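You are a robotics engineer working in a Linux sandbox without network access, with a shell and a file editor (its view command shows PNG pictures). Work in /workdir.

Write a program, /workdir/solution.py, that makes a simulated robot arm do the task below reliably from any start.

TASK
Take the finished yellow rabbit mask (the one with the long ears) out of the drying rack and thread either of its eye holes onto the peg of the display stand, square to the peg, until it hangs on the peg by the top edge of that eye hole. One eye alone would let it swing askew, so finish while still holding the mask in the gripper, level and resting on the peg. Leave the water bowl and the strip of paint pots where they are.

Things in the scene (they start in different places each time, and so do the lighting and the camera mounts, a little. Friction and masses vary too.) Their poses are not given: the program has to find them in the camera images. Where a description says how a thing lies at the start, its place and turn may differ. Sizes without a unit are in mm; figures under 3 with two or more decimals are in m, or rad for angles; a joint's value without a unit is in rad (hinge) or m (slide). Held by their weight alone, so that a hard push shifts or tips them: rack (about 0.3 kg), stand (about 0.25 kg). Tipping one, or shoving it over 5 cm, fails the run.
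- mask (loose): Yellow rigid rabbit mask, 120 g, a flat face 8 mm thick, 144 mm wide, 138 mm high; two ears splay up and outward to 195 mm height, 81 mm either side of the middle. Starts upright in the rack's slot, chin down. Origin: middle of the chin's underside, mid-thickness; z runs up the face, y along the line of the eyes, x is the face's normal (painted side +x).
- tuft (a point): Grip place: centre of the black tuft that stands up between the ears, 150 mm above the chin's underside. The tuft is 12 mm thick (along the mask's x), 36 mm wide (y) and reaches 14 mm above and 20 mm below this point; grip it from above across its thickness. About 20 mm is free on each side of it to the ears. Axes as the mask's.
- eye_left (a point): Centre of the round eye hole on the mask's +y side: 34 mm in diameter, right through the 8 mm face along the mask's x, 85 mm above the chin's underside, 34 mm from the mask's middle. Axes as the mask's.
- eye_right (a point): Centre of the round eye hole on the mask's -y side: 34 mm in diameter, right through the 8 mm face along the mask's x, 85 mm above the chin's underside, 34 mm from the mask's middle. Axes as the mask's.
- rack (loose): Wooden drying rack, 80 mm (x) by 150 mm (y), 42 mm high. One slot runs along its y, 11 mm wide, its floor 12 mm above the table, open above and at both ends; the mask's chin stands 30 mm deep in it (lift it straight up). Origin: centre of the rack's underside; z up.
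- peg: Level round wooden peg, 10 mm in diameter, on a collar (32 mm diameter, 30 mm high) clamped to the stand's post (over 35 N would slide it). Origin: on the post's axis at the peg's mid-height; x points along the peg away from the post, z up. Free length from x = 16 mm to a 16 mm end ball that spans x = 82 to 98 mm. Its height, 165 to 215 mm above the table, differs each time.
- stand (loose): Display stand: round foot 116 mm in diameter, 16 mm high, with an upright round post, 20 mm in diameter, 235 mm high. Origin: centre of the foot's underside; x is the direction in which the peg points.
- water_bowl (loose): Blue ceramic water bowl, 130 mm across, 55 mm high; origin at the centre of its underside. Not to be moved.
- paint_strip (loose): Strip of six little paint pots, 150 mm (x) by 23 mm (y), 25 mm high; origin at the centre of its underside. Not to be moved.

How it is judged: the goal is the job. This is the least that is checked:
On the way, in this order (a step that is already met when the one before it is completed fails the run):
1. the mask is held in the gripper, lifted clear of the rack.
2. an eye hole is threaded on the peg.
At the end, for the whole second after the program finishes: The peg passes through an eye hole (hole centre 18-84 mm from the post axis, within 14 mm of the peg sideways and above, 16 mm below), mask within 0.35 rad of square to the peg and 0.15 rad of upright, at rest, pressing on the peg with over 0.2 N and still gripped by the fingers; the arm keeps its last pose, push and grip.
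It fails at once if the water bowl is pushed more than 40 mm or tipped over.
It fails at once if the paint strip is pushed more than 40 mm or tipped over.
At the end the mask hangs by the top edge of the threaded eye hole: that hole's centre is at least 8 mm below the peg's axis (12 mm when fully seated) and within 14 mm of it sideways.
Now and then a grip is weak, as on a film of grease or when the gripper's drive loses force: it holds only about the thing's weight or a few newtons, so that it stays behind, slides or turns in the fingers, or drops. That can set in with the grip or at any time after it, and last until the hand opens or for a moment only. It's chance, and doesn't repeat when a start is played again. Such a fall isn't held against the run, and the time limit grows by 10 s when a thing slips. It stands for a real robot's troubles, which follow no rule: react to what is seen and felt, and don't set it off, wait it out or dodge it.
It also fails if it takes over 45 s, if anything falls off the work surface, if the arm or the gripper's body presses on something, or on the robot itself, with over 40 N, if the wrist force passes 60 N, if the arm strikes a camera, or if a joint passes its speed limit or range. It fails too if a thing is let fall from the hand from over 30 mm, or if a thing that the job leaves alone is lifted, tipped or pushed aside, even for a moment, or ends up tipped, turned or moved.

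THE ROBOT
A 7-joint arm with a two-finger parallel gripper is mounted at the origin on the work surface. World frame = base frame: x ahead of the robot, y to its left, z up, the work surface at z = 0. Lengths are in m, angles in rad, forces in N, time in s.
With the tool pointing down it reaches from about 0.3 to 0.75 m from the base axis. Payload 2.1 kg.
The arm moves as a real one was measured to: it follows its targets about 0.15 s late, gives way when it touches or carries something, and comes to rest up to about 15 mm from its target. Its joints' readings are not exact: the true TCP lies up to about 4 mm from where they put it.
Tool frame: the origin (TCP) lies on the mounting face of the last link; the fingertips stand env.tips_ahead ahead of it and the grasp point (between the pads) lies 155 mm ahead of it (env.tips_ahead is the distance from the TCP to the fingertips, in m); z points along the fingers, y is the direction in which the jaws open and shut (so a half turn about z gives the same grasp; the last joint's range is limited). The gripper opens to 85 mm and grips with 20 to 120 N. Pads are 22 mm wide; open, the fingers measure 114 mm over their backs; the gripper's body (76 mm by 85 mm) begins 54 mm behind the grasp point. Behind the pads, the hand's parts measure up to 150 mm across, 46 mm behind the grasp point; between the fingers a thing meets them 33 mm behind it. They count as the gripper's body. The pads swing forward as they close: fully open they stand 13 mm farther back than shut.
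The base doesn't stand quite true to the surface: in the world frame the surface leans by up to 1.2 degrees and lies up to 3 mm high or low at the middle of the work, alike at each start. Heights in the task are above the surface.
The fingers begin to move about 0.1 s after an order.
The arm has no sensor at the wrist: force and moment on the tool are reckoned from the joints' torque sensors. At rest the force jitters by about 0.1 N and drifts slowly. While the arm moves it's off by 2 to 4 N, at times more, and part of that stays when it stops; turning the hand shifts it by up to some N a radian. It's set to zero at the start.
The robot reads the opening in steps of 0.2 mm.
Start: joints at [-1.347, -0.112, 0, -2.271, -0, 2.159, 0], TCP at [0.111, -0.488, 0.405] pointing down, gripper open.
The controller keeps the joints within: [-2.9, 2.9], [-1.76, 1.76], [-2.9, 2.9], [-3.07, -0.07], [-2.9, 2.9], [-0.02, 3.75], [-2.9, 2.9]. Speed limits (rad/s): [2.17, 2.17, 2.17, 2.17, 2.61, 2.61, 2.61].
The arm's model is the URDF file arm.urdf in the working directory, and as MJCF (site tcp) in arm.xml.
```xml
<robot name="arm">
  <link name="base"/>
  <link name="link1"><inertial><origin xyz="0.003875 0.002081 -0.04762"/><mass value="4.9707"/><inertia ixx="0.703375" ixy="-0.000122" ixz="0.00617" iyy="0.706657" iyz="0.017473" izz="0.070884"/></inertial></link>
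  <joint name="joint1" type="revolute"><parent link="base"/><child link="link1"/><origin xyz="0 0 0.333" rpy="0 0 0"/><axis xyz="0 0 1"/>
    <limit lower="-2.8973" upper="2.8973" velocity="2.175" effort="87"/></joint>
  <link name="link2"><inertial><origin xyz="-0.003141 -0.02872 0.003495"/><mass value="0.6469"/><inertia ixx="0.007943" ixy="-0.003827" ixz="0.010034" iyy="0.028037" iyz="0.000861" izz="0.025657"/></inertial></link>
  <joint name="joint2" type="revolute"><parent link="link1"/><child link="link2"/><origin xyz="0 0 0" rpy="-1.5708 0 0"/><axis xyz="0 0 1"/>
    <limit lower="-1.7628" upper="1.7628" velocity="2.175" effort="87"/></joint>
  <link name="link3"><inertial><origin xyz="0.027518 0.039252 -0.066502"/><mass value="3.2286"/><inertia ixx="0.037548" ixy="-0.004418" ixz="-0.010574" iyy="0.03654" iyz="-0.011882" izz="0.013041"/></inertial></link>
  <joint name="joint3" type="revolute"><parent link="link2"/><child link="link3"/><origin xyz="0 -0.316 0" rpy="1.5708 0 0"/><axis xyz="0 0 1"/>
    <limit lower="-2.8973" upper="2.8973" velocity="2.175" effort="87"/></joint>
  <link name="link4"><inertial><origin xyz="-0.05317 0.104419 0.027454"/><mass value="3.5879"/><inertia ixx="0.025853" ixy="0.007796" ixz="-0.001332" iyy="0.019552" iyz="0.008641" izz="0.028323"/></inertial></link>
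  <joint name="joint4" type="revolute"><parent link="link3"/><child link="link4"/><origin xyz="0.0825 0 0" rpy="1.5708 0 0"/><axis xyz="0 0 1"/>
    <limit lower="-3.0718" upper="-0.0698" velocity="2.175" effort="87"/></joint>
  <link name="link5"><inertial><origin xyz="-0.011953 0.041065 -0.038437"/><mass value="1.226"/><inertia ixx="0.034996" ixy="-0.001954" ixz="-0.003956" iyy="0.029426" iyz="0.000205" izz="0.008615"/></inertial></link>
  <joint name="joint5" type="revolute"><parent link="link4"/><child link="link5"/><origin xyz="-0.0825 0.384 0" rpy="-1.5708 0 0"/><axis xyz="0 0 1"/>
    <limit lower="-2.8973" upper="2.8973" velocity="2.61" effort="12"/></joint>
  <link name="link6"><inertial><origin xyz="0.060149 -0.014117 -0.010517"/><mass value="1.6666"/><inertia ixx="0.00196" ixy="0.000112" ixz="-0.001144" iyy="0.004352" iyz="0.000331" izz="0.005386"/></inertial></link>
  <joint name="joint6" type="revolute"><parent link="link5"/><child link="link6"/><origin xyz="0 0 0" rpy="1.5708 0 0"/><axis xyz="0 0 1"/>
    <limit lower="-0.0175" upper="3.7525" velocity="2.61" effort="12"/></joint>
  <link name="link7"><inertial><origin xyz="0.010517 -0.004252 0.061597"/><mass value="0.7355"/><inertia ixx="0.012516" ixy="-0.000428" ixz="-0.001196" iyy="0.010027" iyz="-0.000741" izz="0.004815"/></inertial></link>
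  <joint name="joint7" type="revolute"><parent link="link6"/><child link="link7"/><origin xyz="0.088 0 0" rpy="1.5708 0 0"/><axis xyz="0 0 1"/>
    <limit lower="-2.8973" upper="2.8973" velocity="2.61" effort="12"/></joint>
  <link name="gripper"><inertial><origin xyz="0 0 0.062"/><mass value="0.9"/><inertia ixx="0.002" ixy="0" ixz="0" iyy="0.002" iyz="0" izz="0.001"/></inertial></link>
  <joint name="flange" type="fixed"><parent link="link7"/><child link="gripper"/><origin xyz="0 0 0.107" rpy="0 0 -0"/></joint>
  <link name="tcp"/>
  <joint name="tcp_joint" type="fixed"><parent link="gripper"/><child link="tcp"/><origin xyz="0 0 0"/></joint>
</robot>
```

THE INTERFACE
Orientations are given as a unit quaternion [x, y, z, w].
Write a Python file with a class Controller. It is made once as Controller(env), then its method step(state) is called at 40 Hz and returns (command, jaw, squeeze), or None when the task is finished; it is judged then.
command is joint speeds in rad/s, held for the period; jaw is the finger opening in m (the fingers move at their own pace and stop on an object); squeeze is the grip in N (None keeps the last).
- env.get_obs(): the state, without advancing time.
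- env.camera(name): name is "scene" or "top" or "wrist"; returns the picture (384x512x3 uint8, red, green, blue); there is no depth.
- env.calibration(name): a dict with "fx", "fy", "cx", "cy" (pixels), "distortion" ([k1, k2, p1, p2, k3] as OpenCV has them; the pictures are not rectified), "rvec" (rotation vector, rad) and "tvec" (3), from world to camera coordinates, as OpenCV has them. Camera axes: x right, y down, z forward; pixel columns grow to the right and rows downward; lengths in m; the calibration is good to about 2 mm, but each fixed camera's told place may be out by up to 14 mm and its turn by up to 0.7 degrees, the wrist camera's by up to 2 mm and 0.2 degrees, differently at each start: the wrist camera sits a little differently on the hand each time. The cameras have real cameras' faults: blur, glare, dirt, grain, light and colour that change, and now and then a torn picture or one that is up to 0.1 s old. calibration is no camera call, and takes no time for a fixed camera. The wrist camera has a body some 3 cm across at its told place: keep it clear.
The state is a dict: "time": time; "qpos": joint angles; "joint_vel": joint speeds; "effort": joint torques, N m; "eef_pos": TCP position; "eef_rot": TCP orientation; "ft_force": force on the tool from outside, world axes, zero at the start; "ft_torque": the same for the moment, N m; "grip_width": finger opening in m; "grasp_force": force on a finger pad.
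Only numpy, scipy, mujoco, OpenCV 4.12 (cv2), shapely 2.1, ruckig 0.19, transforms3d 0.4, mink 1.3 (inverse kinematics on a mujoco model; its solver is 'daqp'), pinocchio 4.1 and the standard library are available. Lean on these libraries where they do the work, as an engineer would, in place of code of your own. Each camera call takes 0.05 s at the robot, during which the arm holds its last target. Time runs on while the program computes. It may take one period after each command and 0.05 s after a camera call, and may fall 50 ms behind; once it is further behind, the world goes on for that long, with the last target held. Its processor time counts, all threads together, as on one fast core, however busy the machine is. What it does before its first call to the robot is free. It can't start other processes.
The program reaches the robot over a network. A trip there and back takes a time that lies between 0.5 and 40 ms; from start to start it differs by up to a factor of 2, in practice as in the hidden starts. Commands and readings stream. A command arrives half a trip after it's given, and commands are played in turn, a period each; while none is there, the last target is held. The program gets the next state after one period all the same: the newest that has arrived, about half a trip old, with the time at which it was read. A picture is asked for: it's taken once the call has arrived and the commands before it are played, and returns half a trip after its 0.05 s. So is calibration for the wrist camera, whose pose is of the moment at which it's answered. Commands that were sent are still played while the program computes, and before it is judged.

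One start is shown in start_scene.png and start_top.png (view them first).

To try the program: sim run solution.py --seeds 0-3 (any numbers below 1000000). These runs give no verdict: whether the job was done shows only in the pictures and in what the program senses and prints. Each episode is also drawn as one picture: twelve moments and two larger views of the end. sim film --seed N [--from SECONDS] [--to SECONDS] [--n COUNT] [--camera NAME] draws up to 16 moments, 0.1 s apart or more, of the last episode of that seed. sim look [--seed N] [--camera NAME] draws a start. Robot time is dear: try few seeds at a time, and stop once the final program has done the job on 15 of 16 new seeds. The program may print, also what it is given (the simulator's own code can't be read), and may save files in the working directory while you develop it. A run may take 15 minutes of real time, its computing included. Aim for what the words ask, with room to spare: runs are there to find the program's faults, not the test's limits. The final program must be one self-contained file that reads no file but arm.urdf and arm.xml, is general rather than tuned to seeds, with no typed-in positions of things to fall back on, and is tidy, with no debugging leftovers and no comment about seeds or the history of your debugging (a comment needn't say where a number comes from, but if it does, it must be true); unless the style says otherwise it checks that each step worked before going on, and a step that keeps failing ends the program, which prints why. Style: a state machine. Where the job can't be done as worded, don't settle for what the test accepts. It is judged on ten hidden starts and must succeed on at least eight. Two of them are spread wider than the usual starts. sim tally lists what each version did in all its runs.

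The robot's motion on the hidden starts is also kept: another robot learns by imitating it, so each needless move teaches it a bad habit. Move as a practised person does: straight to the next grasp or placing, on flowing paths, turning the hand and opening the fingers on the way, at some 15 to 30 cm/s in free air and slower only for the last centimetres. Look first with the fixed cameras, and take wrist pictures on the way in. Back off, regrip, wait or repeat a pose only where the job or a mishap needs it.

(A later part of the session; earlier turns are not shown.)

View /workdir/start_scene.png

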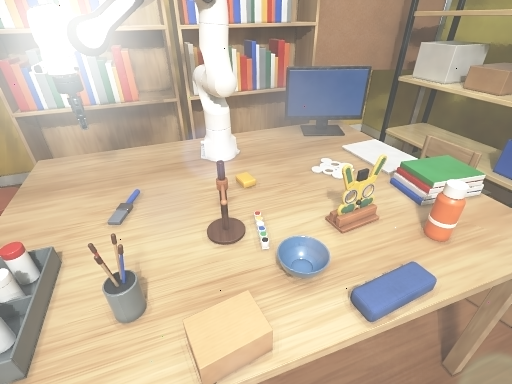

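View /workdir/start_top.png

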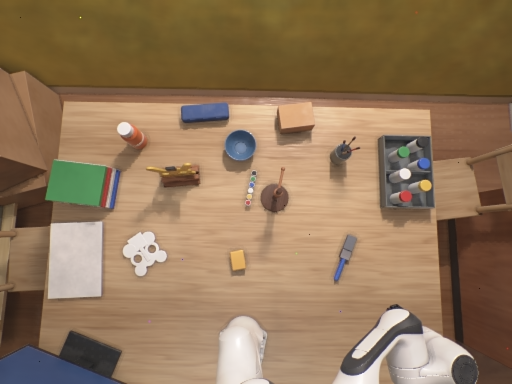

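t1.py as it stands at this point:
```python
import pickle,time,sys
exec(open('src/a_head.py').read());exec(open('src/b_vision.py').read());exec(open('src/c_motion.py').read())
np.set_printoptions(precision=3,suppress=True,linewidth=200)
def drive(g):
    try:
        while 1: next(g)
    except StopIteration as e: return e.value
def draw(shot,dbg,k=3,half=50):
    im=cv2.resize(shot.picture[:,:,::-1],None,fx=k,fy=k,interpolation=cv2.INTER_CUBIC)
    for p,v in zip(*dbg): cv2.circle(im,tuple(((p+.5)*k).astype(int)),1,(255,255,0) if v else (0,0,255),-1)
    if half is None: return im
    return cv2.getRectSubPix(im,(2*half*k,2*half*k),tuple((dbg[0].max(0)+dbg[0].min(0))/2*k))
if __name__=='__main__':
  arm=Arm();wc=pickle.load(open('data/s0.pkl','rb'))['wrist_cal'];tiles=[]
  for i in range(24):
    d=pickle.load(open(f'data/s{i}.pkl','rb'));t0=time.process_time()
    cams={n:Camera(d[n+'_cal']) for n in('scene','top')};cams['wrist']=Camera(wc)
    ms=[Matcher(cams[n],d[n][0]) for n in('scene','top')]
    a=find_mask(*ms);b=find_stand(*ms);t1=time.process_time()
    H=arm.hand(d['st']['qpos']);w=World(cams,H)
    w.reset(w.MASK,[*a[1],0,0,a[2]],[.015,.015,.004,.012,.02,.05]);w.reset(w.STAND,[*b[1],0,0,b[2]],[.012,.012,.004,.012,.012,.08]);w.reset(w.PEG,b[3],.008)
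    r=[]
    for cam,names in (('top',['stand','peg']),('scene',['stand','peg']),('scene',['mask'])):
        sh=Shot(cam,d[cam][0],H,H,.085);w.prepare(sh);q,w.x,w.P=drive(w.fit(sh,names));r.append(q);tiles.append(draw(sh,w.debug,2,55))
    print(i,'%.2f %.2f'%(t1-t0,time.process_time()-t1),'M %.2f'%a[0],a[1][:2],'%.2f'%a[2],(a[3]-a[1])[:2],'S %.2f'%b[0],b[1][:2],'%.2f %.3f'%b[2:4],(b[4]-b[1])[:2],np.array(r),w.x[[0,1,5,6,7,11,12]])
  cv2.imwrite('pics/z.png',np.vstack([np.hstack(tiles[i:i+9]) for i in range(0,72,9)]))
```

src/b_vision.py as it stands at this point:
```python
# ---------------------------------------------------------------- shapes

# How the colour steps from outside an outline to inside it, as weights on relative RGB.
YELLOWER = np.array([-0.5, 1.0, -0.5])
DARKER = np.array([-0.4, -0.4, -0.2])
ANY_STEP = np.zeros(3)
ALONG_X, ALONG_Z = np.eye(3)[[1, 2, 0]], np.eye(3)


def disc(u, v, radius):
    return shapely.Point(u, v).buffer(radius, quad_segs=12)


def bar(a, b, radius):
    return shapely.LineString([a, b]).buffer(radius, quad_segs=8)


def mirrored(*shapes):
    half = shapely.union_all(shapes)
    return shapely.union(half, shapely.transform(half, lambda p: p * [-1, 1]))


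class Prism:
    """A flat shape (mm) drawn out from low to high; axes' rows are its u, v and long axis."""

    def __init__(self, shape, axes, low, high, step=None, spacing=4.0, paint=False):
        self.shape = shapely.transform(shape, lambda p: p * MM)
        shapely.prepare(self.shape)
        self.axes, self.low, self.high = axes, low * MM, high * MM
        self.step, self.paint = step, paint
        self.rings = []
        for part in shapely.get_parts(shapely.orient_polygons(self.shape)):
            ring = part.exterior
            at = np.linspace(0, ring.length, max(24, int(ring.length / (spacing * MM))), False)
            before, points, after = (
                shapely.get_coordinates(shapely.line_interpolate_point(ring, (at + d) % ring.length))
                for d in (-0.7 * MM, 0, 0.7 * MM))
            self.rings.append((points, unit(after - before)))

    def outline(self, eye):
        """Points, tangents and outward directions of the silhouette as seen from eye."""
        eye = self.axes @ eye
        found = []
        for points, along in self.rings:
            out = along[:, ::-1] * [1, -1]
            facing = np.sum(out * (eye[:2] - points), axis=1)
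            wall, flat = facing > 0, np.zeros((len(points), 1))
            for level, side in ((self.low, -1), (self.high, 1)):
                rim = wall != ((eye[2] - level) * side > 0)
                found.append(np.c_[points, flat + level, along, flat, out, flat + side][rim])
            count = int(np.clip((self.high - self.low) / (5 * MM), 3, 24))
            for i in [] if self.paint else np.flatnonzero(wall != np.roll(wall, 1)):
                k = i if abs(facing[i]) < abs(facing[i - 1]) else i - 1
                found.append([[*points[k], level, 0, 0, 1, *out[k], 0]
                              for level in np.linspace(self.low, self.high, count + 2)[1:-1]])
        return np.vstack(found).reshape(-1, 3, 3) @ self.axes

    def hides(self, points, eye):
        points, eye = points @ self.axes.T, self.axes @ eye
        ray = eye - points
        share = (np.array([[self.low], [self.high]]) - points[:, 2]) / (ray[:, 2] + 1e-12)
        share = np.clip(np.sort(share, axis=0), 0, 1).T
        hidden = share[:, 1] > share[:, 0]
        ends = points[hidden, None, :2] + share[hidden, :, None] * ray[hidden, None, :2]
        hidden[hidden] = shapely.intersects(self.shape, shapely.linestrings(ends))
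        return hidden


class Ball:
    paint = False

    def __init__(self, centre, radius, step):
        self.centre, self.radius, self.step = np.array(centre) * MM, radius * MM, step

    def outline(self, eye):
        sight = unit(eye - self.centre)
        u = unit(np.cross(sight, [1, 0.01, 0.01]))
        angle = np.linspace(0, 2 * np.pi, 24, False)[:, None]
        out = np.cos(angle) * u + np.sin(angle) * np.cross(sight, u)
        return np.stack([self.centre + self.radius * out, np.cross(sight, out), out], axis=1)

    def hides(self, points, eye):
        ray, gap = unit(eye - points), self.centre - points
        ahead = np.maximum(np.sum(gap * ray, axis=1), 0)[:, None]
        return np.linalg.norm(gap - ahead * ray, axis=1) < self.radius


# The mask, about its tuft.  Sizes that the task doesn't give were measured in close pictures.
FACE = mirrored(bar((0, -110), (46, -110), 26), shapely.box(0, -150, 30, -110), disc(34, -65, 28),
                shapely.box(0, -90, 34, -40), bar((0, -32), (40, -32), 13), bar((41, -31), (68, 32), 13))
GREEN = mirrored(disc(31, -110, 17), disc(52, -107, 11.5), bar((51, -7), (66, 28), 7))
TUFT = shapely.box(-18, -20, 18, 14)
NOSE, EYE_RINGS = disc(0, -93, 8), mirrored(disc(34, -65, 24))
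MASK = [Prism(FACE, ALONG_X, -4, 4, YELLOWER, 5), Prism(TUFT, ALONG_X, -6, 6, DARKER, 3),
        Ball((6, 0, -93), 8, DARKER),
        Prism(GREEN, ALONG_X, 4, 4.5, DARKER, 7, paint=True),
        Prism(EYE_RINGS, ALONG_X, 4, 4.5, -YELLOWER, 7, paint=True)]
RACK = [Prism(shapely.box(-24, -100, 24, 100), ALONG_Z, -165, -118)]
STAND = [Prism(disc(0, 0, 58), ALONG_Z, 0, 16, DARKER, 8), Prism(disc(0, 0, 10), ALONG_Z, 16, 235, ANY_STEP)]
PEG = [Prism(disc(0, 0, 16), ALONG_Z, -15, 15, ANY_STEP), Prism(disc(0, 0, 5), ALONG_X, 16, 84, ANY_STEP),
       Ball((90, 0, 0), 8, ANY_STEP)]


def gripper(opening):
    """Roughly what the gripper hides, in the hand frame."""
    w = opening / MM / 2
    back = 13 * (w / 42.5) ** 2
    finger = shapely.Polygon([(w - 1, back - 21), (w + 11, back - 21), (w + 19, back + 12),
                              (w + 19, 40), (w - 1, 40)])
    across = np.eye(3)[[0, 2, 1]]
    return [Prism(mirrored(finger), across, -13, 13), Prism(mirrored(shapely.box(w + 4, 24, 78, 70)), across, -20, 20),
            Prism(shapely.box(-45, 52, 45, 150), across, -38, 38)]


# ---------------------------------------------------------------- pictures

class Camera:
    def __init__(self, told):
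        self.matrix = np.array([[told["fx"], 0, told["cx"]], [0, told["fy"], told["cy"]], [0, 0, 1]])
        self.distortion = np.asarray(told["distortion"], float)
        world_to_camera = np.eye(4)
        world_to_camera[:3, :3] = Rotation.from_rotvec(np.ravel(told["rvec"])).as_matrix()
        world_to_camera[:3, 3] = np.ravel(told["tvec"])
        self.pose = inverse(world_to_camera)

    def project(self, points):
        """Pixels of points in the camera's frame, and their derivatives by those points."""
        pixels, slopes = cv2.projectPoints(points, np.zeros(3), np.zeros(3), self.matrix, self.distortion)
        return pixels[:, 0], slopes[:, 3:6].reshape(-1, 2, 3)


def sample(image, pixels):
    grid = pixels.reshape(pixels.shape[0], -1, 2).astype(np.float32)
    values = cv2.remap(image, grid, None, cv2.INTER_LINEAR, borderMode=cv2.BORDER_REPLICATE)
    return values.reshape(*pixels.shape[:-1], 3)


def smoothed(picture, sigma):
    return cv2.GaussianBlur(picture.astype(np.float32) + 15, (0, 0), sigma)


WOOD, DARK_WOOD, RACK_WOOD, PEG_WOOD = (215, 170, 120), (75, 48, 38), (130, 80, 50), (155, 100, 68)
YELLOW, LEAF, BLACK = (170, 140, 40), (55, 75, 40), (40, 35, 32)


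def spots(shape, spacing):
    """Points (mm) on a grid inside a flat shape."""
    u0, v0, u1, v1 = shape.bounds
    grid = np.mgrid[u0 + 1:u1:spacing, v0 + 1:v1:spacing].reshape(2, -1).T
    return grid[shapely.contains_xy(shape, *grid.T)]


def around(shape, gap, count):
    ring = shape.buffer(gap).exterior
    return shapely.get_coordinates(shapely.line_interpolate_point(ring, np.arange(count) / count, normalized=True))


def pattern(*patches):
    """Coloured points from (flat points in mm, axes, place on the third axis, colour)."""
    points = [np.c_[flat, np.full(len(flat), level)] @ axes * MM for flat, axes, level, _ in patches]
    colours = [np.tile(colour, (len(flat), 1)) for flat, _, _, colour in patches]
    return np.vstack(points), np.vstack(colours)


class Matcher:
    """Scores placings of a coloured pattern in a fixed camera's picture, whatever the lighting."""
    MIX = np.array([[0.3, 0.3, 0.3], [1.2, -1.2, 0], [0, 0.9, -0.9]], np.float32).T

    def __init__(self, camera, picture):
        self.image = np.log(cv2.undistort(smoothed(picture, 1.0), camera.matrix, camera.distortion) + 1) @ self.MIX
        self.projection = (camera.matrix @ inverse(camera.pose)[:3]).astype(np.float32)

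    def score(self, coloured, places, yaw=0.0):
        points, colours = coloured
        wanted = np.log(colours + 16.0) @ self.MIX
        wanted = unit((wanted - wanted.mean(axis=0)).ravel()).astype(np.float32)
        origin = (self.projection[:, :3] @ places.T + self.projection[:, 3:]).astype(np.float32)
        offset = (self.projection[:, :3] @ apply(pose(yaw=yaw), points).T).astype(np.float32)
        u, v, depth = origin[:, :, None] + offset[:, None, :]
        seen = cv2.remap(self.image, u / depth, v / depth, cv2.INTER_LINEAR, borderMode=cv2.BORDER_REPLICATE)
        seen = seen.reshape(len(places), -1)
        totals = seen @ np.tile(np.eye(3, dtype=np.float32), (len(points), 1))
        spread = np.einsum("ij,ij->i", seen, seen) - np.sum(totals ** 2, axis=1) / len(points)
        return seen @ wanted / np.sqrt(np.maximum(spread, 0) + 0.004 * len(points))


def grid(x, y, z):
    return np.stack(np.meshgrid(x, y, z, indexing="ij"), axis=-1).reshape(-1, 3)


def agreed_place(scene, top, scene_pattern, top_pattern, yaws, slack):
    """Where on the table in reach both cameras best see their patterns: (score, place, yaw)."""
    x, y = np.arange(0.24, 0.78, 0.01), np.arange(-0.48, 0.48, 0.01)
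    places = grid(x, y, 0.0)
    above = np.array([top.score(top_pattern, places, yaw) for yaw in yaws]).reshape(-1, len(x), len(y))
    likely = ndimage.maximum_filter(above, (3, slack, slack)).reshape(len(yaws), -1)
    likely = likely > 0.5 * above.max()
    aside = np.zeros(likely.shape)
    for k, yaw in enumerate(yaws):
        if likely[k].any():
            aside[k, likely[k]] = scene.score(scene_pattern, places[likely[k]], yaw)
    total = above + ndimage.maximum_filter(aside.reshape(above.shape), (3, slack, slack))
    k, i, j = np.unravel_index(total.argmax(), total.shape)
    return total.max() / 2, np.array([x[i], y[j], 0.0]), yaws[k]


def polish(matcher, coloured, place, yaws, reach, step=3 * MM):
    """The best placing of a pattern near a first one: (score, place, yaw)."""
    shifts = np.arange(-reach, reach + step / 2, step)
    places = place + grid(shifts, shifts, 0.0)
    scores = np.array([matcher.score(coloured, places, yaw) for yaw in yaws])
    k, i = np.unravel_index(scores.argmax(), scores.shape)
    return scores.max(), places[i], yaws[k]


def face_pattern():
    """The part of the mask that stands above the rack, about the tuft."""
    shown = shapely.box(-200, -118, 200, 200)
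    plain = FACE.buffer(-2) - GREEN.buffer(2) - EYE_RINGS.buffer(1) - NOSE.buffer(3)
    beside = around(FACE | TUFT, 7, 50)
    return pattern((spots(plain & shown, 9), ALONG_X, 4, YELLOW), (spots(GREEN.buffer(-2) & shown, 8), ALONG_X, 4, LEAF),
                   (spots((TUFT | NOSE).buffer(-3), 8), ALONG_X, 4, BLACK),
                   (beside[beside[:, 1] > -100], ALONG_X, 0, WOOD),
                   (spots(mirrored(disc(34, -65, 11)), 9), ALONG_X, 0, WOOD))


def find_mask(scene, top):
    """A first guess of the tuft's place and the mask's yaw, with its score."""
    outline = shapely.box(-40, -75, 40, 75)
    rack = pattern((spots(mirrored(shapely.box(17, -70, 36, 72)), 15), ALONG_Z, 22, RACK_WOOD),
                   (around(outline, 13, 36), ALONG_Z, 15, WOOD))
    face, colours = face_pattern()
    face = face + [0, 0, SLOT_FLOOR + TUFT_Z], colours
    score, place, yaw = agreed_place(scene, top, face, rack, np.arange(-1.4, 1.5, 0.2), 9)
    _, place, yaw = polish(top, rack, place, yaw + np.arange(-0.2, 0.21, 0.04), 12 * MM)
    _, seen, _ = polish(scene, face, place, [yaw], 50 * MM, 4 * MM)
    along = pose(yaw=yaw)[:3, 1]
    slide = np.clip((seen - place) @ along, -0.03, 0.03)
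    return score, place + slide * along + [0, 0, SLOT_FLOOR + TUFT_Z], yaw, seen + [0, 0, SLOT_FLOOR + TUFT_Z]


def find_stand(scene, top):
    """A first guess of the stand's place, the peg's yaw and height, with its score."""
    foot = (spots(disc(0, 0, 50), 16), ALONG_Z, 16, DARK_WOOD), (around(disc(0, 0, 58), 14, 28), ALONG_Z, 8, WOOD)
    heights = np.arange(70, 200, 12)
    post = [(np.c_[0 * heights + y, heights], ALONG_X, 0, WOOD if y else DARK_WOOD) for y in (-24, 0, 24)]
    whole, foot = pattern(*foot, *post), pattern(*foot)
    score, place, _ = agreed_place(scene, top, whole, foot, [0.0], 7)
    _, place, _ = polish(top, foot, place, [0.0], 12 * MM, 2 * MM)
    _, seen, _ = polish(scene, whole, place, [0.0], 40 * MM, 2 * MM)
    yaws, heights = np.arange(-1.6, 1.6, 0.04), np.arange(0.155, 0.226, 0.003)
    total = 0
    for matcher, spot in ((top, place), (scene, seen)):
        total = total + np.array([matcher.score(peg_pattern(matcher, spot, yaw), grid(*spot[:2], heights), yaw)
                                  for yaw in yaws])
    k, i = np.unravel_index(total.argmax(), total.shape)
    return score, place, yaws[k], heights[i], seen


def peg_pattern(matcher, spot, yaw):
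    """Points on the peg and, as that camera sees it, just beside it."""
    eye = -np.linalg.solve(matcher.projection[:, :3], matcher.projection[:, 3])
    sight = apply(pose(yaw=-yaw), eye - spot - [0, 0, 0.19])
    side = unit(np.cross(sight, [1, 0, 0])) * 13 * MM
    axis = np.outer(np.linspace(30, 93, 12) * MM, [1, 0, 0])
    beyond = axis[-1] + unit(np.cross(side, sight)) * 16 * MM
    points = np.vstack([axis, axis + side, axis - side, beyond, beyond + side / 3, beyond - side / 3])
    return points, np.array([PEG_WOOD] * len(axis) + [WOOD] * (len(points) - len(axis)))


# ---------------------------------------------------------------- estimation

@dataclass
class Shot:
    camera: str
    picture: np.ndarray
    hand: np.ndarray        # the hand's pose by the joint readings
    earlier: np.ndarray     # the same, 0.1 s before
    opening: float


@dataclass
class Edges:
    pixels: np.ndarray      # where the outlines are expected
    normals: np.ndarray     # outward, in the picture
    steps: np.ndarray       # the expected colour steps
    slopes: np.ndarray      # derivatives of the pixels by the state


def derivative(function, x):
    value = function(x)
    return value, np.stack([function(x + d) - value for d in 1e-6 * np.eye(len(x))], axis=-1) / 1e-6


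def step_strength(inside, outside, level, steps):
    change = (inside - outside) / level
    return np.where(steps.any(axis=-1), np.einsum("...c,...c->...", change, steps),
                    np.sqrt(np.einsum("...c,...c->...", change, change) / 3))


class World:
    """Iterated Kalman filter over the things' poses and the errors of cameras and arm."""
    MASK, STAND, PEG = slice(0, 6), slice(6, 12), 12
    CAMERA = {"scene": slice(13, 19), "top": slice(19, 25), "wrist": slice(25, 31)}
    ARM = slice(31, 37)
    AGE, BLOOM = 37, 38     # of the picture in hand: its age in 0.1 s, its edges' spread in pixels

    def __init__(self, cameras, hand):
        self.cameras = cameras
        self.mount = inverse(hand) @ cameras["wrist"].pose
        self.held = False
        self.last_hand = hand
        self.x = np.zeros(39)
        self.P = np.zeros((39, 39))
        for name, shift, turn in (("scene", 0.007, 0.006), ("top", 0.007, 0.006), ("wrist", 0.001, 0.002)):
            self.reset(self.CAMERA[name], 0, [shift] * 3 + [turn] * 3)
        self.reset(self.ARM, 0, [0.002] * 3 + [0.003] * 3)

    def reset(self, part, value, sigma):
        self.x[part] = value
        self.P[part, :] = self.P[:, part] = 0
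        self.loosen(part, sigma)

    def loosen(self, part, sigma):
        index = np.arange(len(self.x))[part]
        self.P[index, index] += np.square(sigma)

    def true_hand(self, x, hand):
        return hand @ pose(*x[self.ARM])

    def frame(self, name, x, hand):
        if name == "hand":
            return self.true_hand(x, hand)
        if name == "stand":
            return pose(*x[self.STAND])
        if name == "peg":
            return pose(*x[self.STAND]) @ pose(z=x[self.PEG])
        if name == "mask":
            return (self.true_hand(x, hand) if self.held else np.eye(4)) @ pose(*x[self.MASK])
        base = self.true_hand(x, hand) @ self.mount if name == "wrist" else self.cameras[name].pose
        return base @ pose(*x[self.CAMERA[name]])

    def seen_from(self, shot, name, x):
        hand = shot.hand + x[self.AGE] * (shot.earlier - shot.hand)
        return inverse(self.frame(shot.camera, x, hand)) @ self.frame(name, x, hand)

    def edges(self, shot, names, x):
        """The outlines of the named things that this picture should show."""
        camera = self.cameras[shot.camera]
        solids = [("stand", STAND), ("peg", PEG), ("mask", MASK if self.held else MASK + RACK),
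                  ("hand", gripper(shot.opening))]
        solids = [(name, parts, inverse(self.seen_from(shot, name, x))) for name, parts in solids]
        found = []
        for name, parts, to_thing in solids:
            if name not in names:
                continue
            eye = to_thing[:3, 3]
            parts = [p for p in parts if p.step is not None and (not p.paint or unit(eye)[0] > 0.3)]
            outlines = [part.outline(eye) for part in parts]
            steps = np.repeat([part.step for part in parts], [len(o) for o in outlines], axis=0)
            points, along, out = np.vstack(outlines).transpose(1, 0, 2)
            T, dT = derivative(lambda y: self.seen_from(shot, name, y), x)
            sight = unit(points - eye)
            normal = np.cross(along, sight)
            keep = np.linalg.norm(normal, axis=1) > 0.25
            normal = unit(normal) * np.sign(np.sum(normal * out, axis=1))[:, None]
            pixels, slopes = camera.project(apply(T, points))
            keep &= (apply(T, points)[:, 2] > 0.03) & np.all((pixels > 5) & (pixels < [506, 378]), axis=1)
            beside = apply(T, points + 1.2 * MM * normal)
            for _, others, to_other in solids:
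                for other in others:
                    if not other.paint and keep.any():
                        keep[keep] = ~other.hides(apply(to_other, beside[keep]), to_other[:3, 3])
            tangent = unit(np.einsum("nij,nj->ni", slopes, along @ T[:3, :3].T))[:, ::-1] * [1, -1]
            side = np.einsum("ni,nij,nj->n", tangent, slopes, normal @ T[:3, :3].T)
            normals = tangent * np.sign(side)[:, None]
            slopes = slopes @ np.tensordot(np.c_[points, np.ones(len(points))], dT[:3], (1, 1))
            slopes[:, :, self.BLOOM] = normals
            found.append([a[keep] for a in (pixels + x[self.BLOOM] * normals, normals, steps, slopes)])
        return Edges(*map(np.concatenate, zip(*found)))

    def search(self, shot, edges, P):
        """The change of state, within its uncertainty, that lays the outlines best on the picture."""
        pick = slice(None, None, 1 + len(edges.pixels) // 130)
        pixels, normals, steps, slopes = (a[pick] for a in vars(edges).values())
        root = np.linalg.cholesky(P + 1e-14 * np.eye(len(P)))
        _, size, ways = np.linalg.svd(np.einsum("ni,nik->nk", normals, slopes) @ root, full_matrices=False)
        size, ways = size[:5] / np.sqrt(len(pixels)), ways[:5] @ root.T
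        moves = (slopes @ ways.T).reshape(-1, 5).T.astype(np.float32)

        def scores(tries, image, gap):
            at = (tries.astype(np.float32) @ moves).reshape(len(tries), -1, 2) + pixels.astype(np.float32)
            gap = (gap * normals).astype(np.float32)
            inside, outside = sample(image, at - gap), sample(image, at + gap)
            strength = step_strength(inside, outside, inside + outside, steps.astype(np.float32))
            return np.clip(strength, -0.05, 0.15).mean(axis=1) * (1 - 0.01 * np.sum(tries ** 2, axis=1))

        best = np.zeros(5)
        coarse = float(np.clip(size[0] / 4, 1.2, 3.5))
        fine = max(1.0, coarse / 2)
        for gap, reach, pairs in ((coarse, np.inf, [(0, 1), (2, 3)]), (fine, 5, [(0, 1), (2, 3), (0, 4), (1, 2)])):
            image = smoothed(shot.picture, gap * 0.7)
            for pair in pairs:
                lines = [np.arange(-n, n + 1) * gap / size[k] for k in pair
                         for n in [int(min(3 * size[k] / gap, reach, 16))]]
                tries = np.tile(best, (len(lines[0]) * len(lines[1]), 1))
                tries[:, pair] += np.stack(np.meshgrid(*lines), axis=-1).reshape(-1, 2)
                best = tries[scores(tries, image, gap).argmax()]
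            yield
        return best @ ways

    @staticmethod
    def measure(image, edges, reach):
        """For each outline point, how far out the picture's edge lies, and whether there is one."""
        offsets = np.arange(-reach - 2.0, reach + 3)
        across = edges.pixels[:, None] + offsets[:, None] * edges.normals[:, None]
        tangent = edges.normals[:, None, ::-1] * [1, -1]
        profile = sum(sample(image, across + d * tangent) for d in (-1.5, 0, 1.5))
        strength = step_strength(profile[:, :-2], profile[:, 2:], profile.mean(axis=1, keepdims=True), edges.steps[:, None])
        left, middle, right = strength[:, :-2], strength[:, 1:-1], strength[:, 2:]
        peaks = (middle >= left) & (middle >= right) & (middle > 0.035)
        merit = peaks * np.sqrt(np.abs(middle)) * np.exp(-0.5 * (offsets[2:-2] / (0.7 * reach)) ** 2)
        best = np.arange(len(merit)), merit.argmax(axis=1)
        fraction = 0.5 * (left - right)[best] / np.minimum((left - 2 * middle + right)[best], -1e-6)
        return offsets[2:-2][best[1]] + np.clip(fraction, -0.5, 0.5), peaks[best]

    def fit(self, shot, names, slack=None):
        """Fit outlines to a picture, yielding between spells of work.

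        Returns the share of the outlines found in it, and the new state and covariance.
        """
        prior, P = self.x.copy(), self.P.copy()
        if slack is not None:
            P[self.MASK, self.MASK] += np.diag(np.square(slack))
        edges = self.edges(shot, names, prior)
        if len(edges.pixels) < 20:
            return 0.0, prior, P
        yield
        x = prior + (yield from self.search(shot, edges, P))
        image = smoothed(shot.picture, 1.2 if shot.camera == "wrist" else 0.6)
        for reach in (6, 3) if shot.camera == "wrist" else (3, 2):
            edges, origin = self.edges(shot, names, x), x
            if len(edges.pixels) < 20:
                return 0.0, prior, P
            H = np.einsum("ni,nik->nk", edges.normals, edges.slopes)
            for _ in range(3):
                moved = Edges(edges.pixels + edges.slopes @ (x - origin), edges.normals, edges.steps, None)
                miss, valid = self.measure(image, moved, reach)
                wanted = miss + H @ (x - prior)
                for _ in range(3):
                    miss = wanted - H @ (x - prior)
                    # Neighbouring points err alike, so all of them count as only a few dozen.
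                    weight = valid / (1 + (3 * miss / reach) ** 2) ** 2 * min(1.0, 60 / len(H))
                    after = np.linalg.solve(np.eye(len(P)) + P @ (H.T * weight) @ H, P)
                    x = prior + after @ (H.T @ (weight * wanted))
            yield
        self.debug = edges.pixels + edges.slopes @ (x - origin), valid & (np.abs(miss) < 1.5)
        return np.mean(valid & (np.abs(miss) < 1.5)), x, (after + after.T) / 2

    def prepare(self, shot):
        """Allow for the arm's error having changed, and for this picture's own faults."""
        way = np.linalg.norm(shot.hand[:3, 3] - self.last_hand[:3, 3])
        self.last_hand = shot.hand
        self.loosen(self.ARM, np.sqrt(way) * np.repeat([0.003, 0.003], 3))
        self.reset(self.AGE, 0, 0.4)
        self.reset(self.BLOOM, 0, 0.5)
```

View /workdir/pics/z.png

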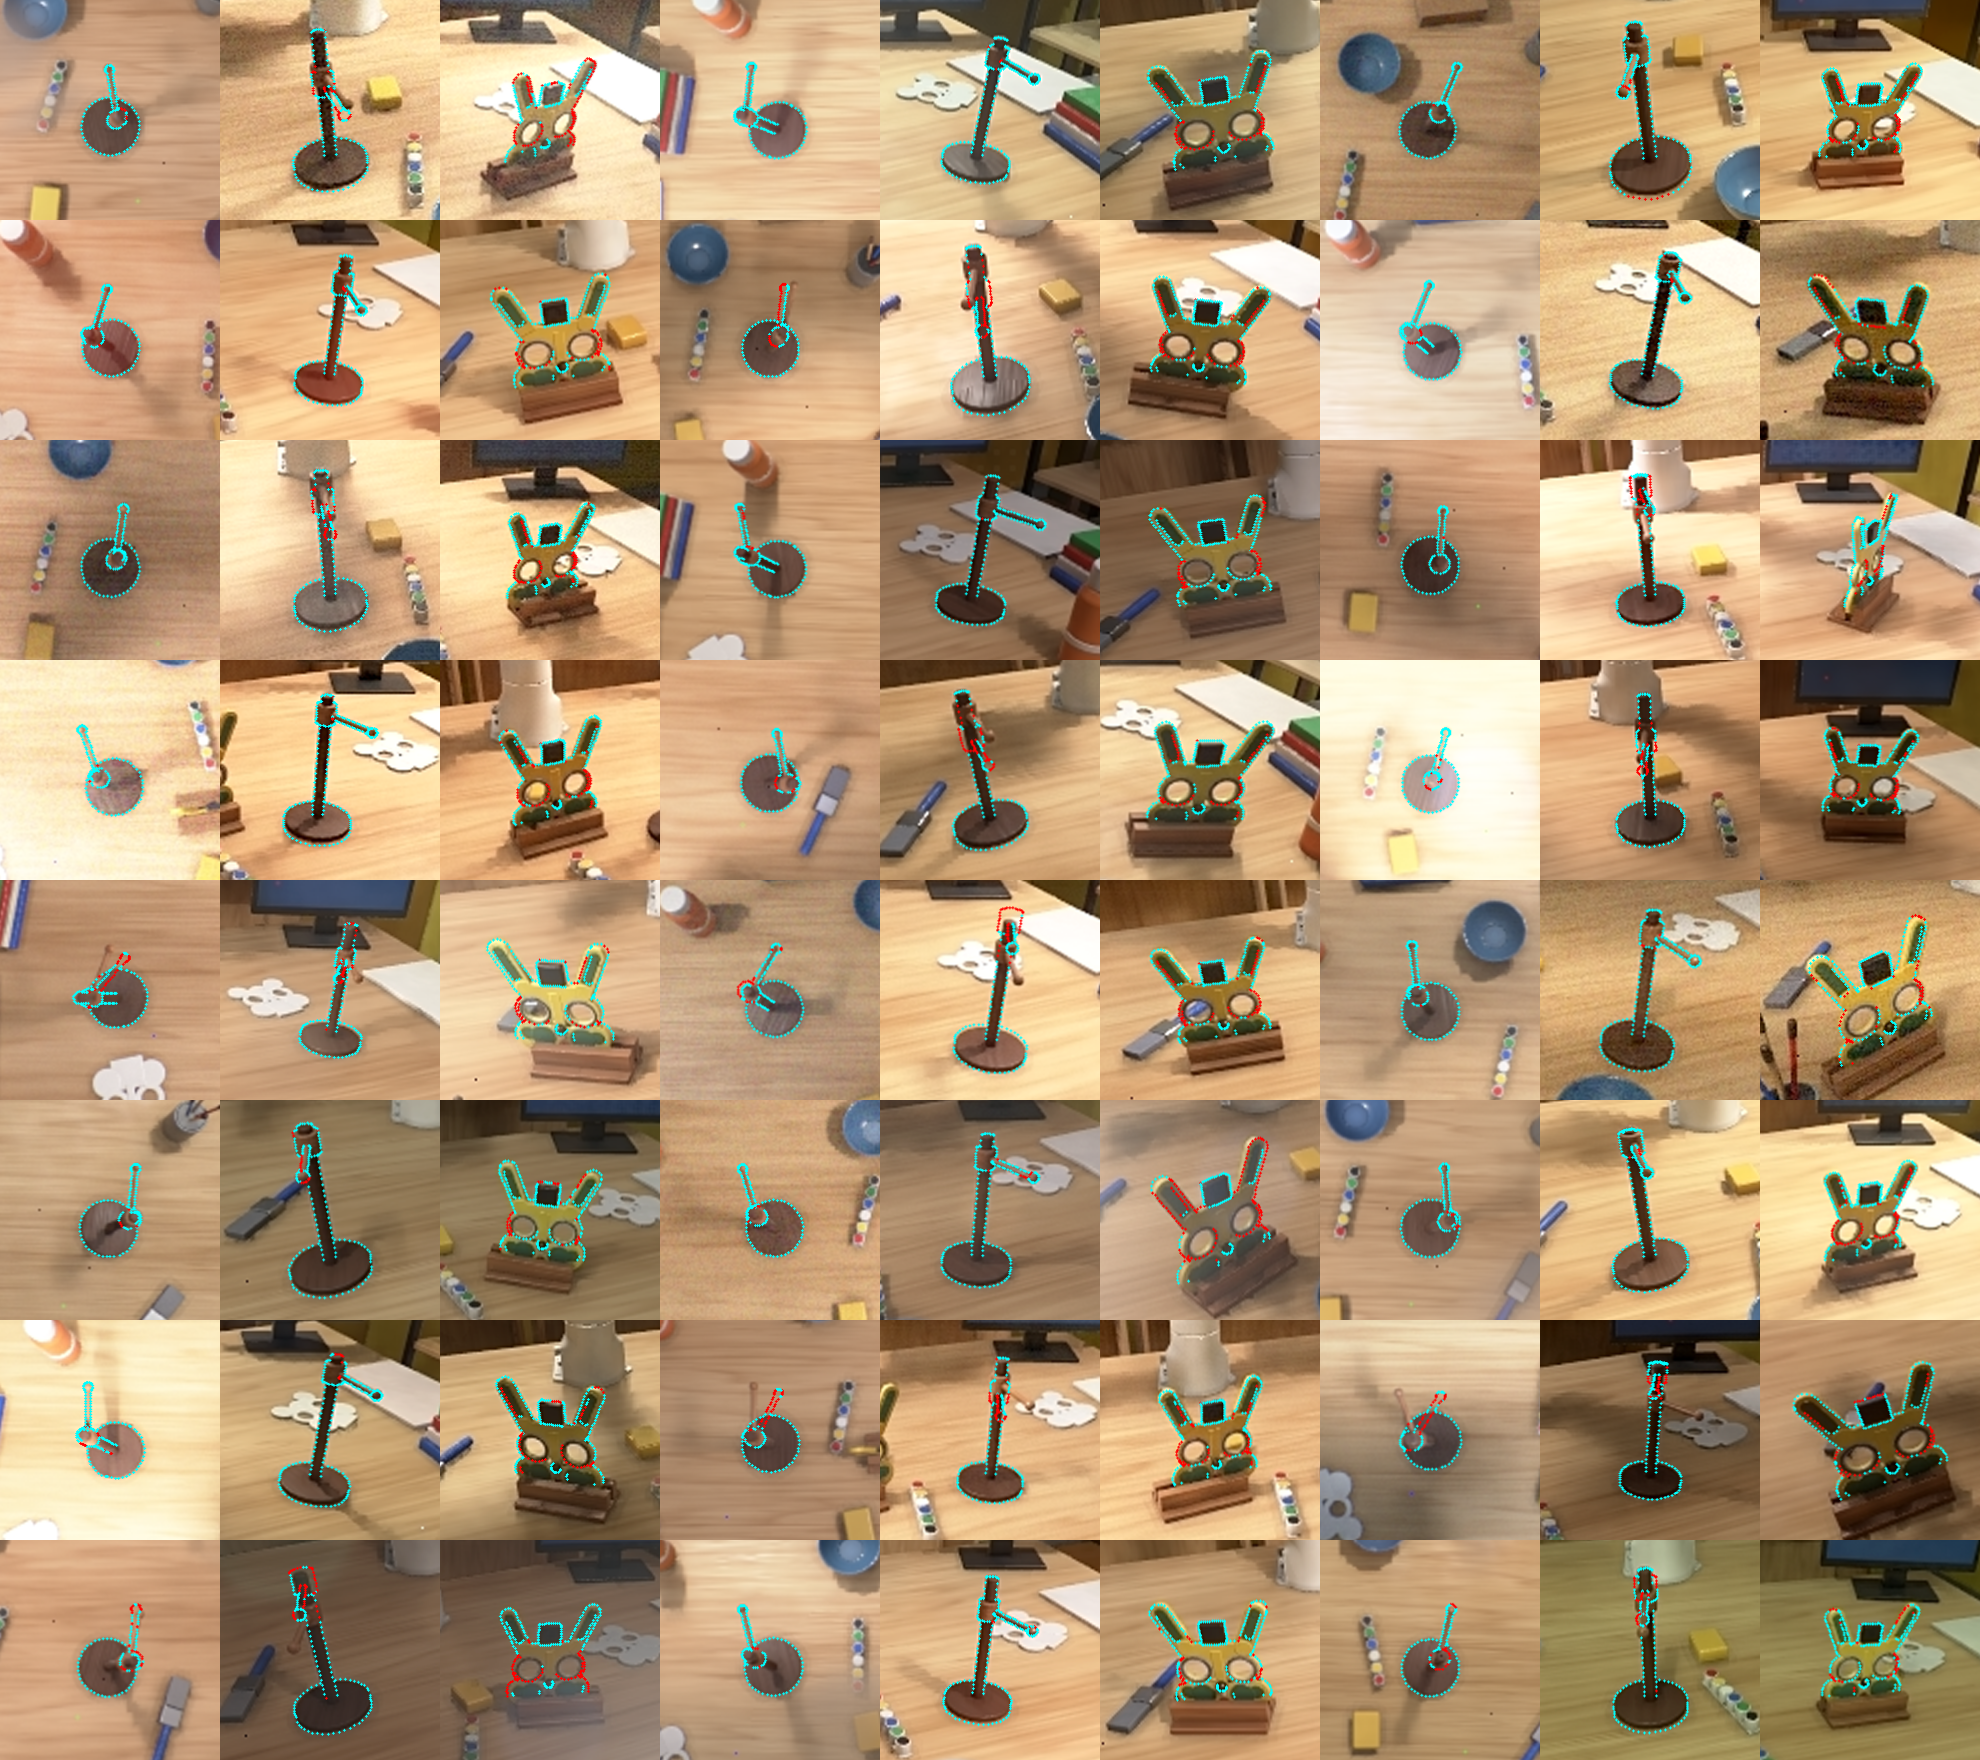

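```bash
cd /workdir; python - <<'E'
s=open('src/b_vision.py').read()
a=s.index("    _, seen, _ = polish(scene, whole");b=s.index("# ---------------------------------------------------------------- estimation")
s=s[:a]+'''    return score, place


def find_peg(world, shots):
    """A first guess of the peg's yaw and height: a thin stripe, darker and redder than the table."""
    yaws, heights = np.arange(-np.pi, np.pi, 0.03), np.arange(0.159, 0.222, 0.003)
    yaw, height, along = grid(yaws, heights, np.linspace(45, 92, 9) * MM).T
    way = np.c_[np.cos(yaw), np.sin(yaw), 0 * yaw]
    axis = way * along[:, None] + np.outer(height, [0, 0, 1])
    total = 0
    for shot in shots:
        T = world.seen_from(shot, "stand", world.x) @ pose(yaw=-world.x[world.STAND][5])
        eye = inverse(T)[:3, 3]
        side = unit(np.cross(way, eye - axis)) * 12 * MM
        camera = world.cameras[shot.camera]
        image = np.log(cv2.undistort(smoothed(shot.picture, 0.7), camera.matrix, camera.distortion) + 1)
        rays = apply(T, np.stack([axis, axis + side, axis - side])) @ camera.matrix.T
        middle, left, right = sample(image, rays[..., :2] / rays[..., 2:]) @ [-0.5, 1.0, 0.4]
        stripe = np.clip(np.minimum(left, right) - middle, -0.05, 0.25)
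        # The post is such a stripe too, so what lies in line with it tells nothing.
        past_post = np.abs(axis[:, :2] @ unit(np.array([-eye[1], eye[0]])))
        stripe[(past_post < 14 * MM) & (shot.camera == "scene")] = 0.08
        total = total + stripe.reshape(len(yaws), len(heights), -1).mean(axis=2) * (2 if shot.camera == "top" else 1)
    k, i = np.unravel_index(total.argmax(), total.shape)
    return yaws[k], heights[i]


'''+s[b:]
s=s.replace("yaw, seen + [0, 0, SLOT_FLOOR + TUFT_Z]","yaw")
s=s.replace(""",
        Prism(EYE_RINGS, ALONG_X, 4, 4.5, -YELLOWER, 7, paint=True)]""","]")
s=s.replace("coarse = float(np.clip(size[0] / 4, 1.2, 3.5))\n        fine = max(1.0, coarse / 2)","coarse = float(np.clip(size[0] / 5, 0.9, 3.5))\n        fine = max(0.7, coarse / 2)")
s=s.replace('''            if name not in names:
                continue''','''            if name not in names:
                continue''')
open('src/b_vision.py','w').write(s)
s=open('t1.py').read()
a=s.index("    w.reset(w.MASK");b=s.index("  cv2.imwrite")
s=s[:a]+'''    w.reset(w.MASK,[*a[1],0,0,a[2]],[.015,.015,.004,.012,.02,.05]);w.reset(w.STAND,[*b[1],0,0,0],[.015,.015,.004,.012,.012,0]);w.reset(w.PEG,.19,0)
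    r=[];S={c:Shot(c,d[c][0],H,H,.085) for c in('top','scene')}
    for cam,names in (('top',['stand']),('scene',['stand']),('top',['peg']),('scene',['peg']),('scene',['mask'])):
        if cam=='top' and names==['peg']:
            pg=find_peg(w,S.values());w.reset(slice(11,13),pg,[.08,.015])
        sh=S[cam];w.prepare(sh);q,w.x,w.P=drive(w.fit(sh,names));r.append(q)
        if names!=['stand']:
            if names==['peg']: drive(w.fit(sh,['stand','peg']))
            tiles.append(draw(sh,w.debug,2,55))
    print(i,'%.2f %.2f'%(t1-t0,time.process_time()-t1),'M %.2f'%a[0],a[1][:2],'%.2f'%a[2],'S %.2f'%b[0],b[1][:2],np.array(pg),np.array(r),w.x[6:13])
'''+s[b:]
open('t1.py','w').write(s)
E
OMP_NUM_THREADS=1 python t1.py
```

View /workdir/pics/z.png

```text
Traceback (most recent call last):
  File "/workdir/t1.py", line 25, in <module>
    pg=find_peg(w,S.values());w.reset(slice(11,13),pg,[.08,.015])
  File "<string>", line 266, in find_peg
  File "<string>", line 133, in sample
cv2.error: OpenCV(4.12.0) /io/opencv/modules/imgproc/src/imgwarp.cpp:1713: error: (-215:Assertion failed) dst.cols < SHRT_MAX && dst.rows < SHRT_MAX && src.cols < SHRT_MAX && src.rows < SHRT_MAX in function 'remap'
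```

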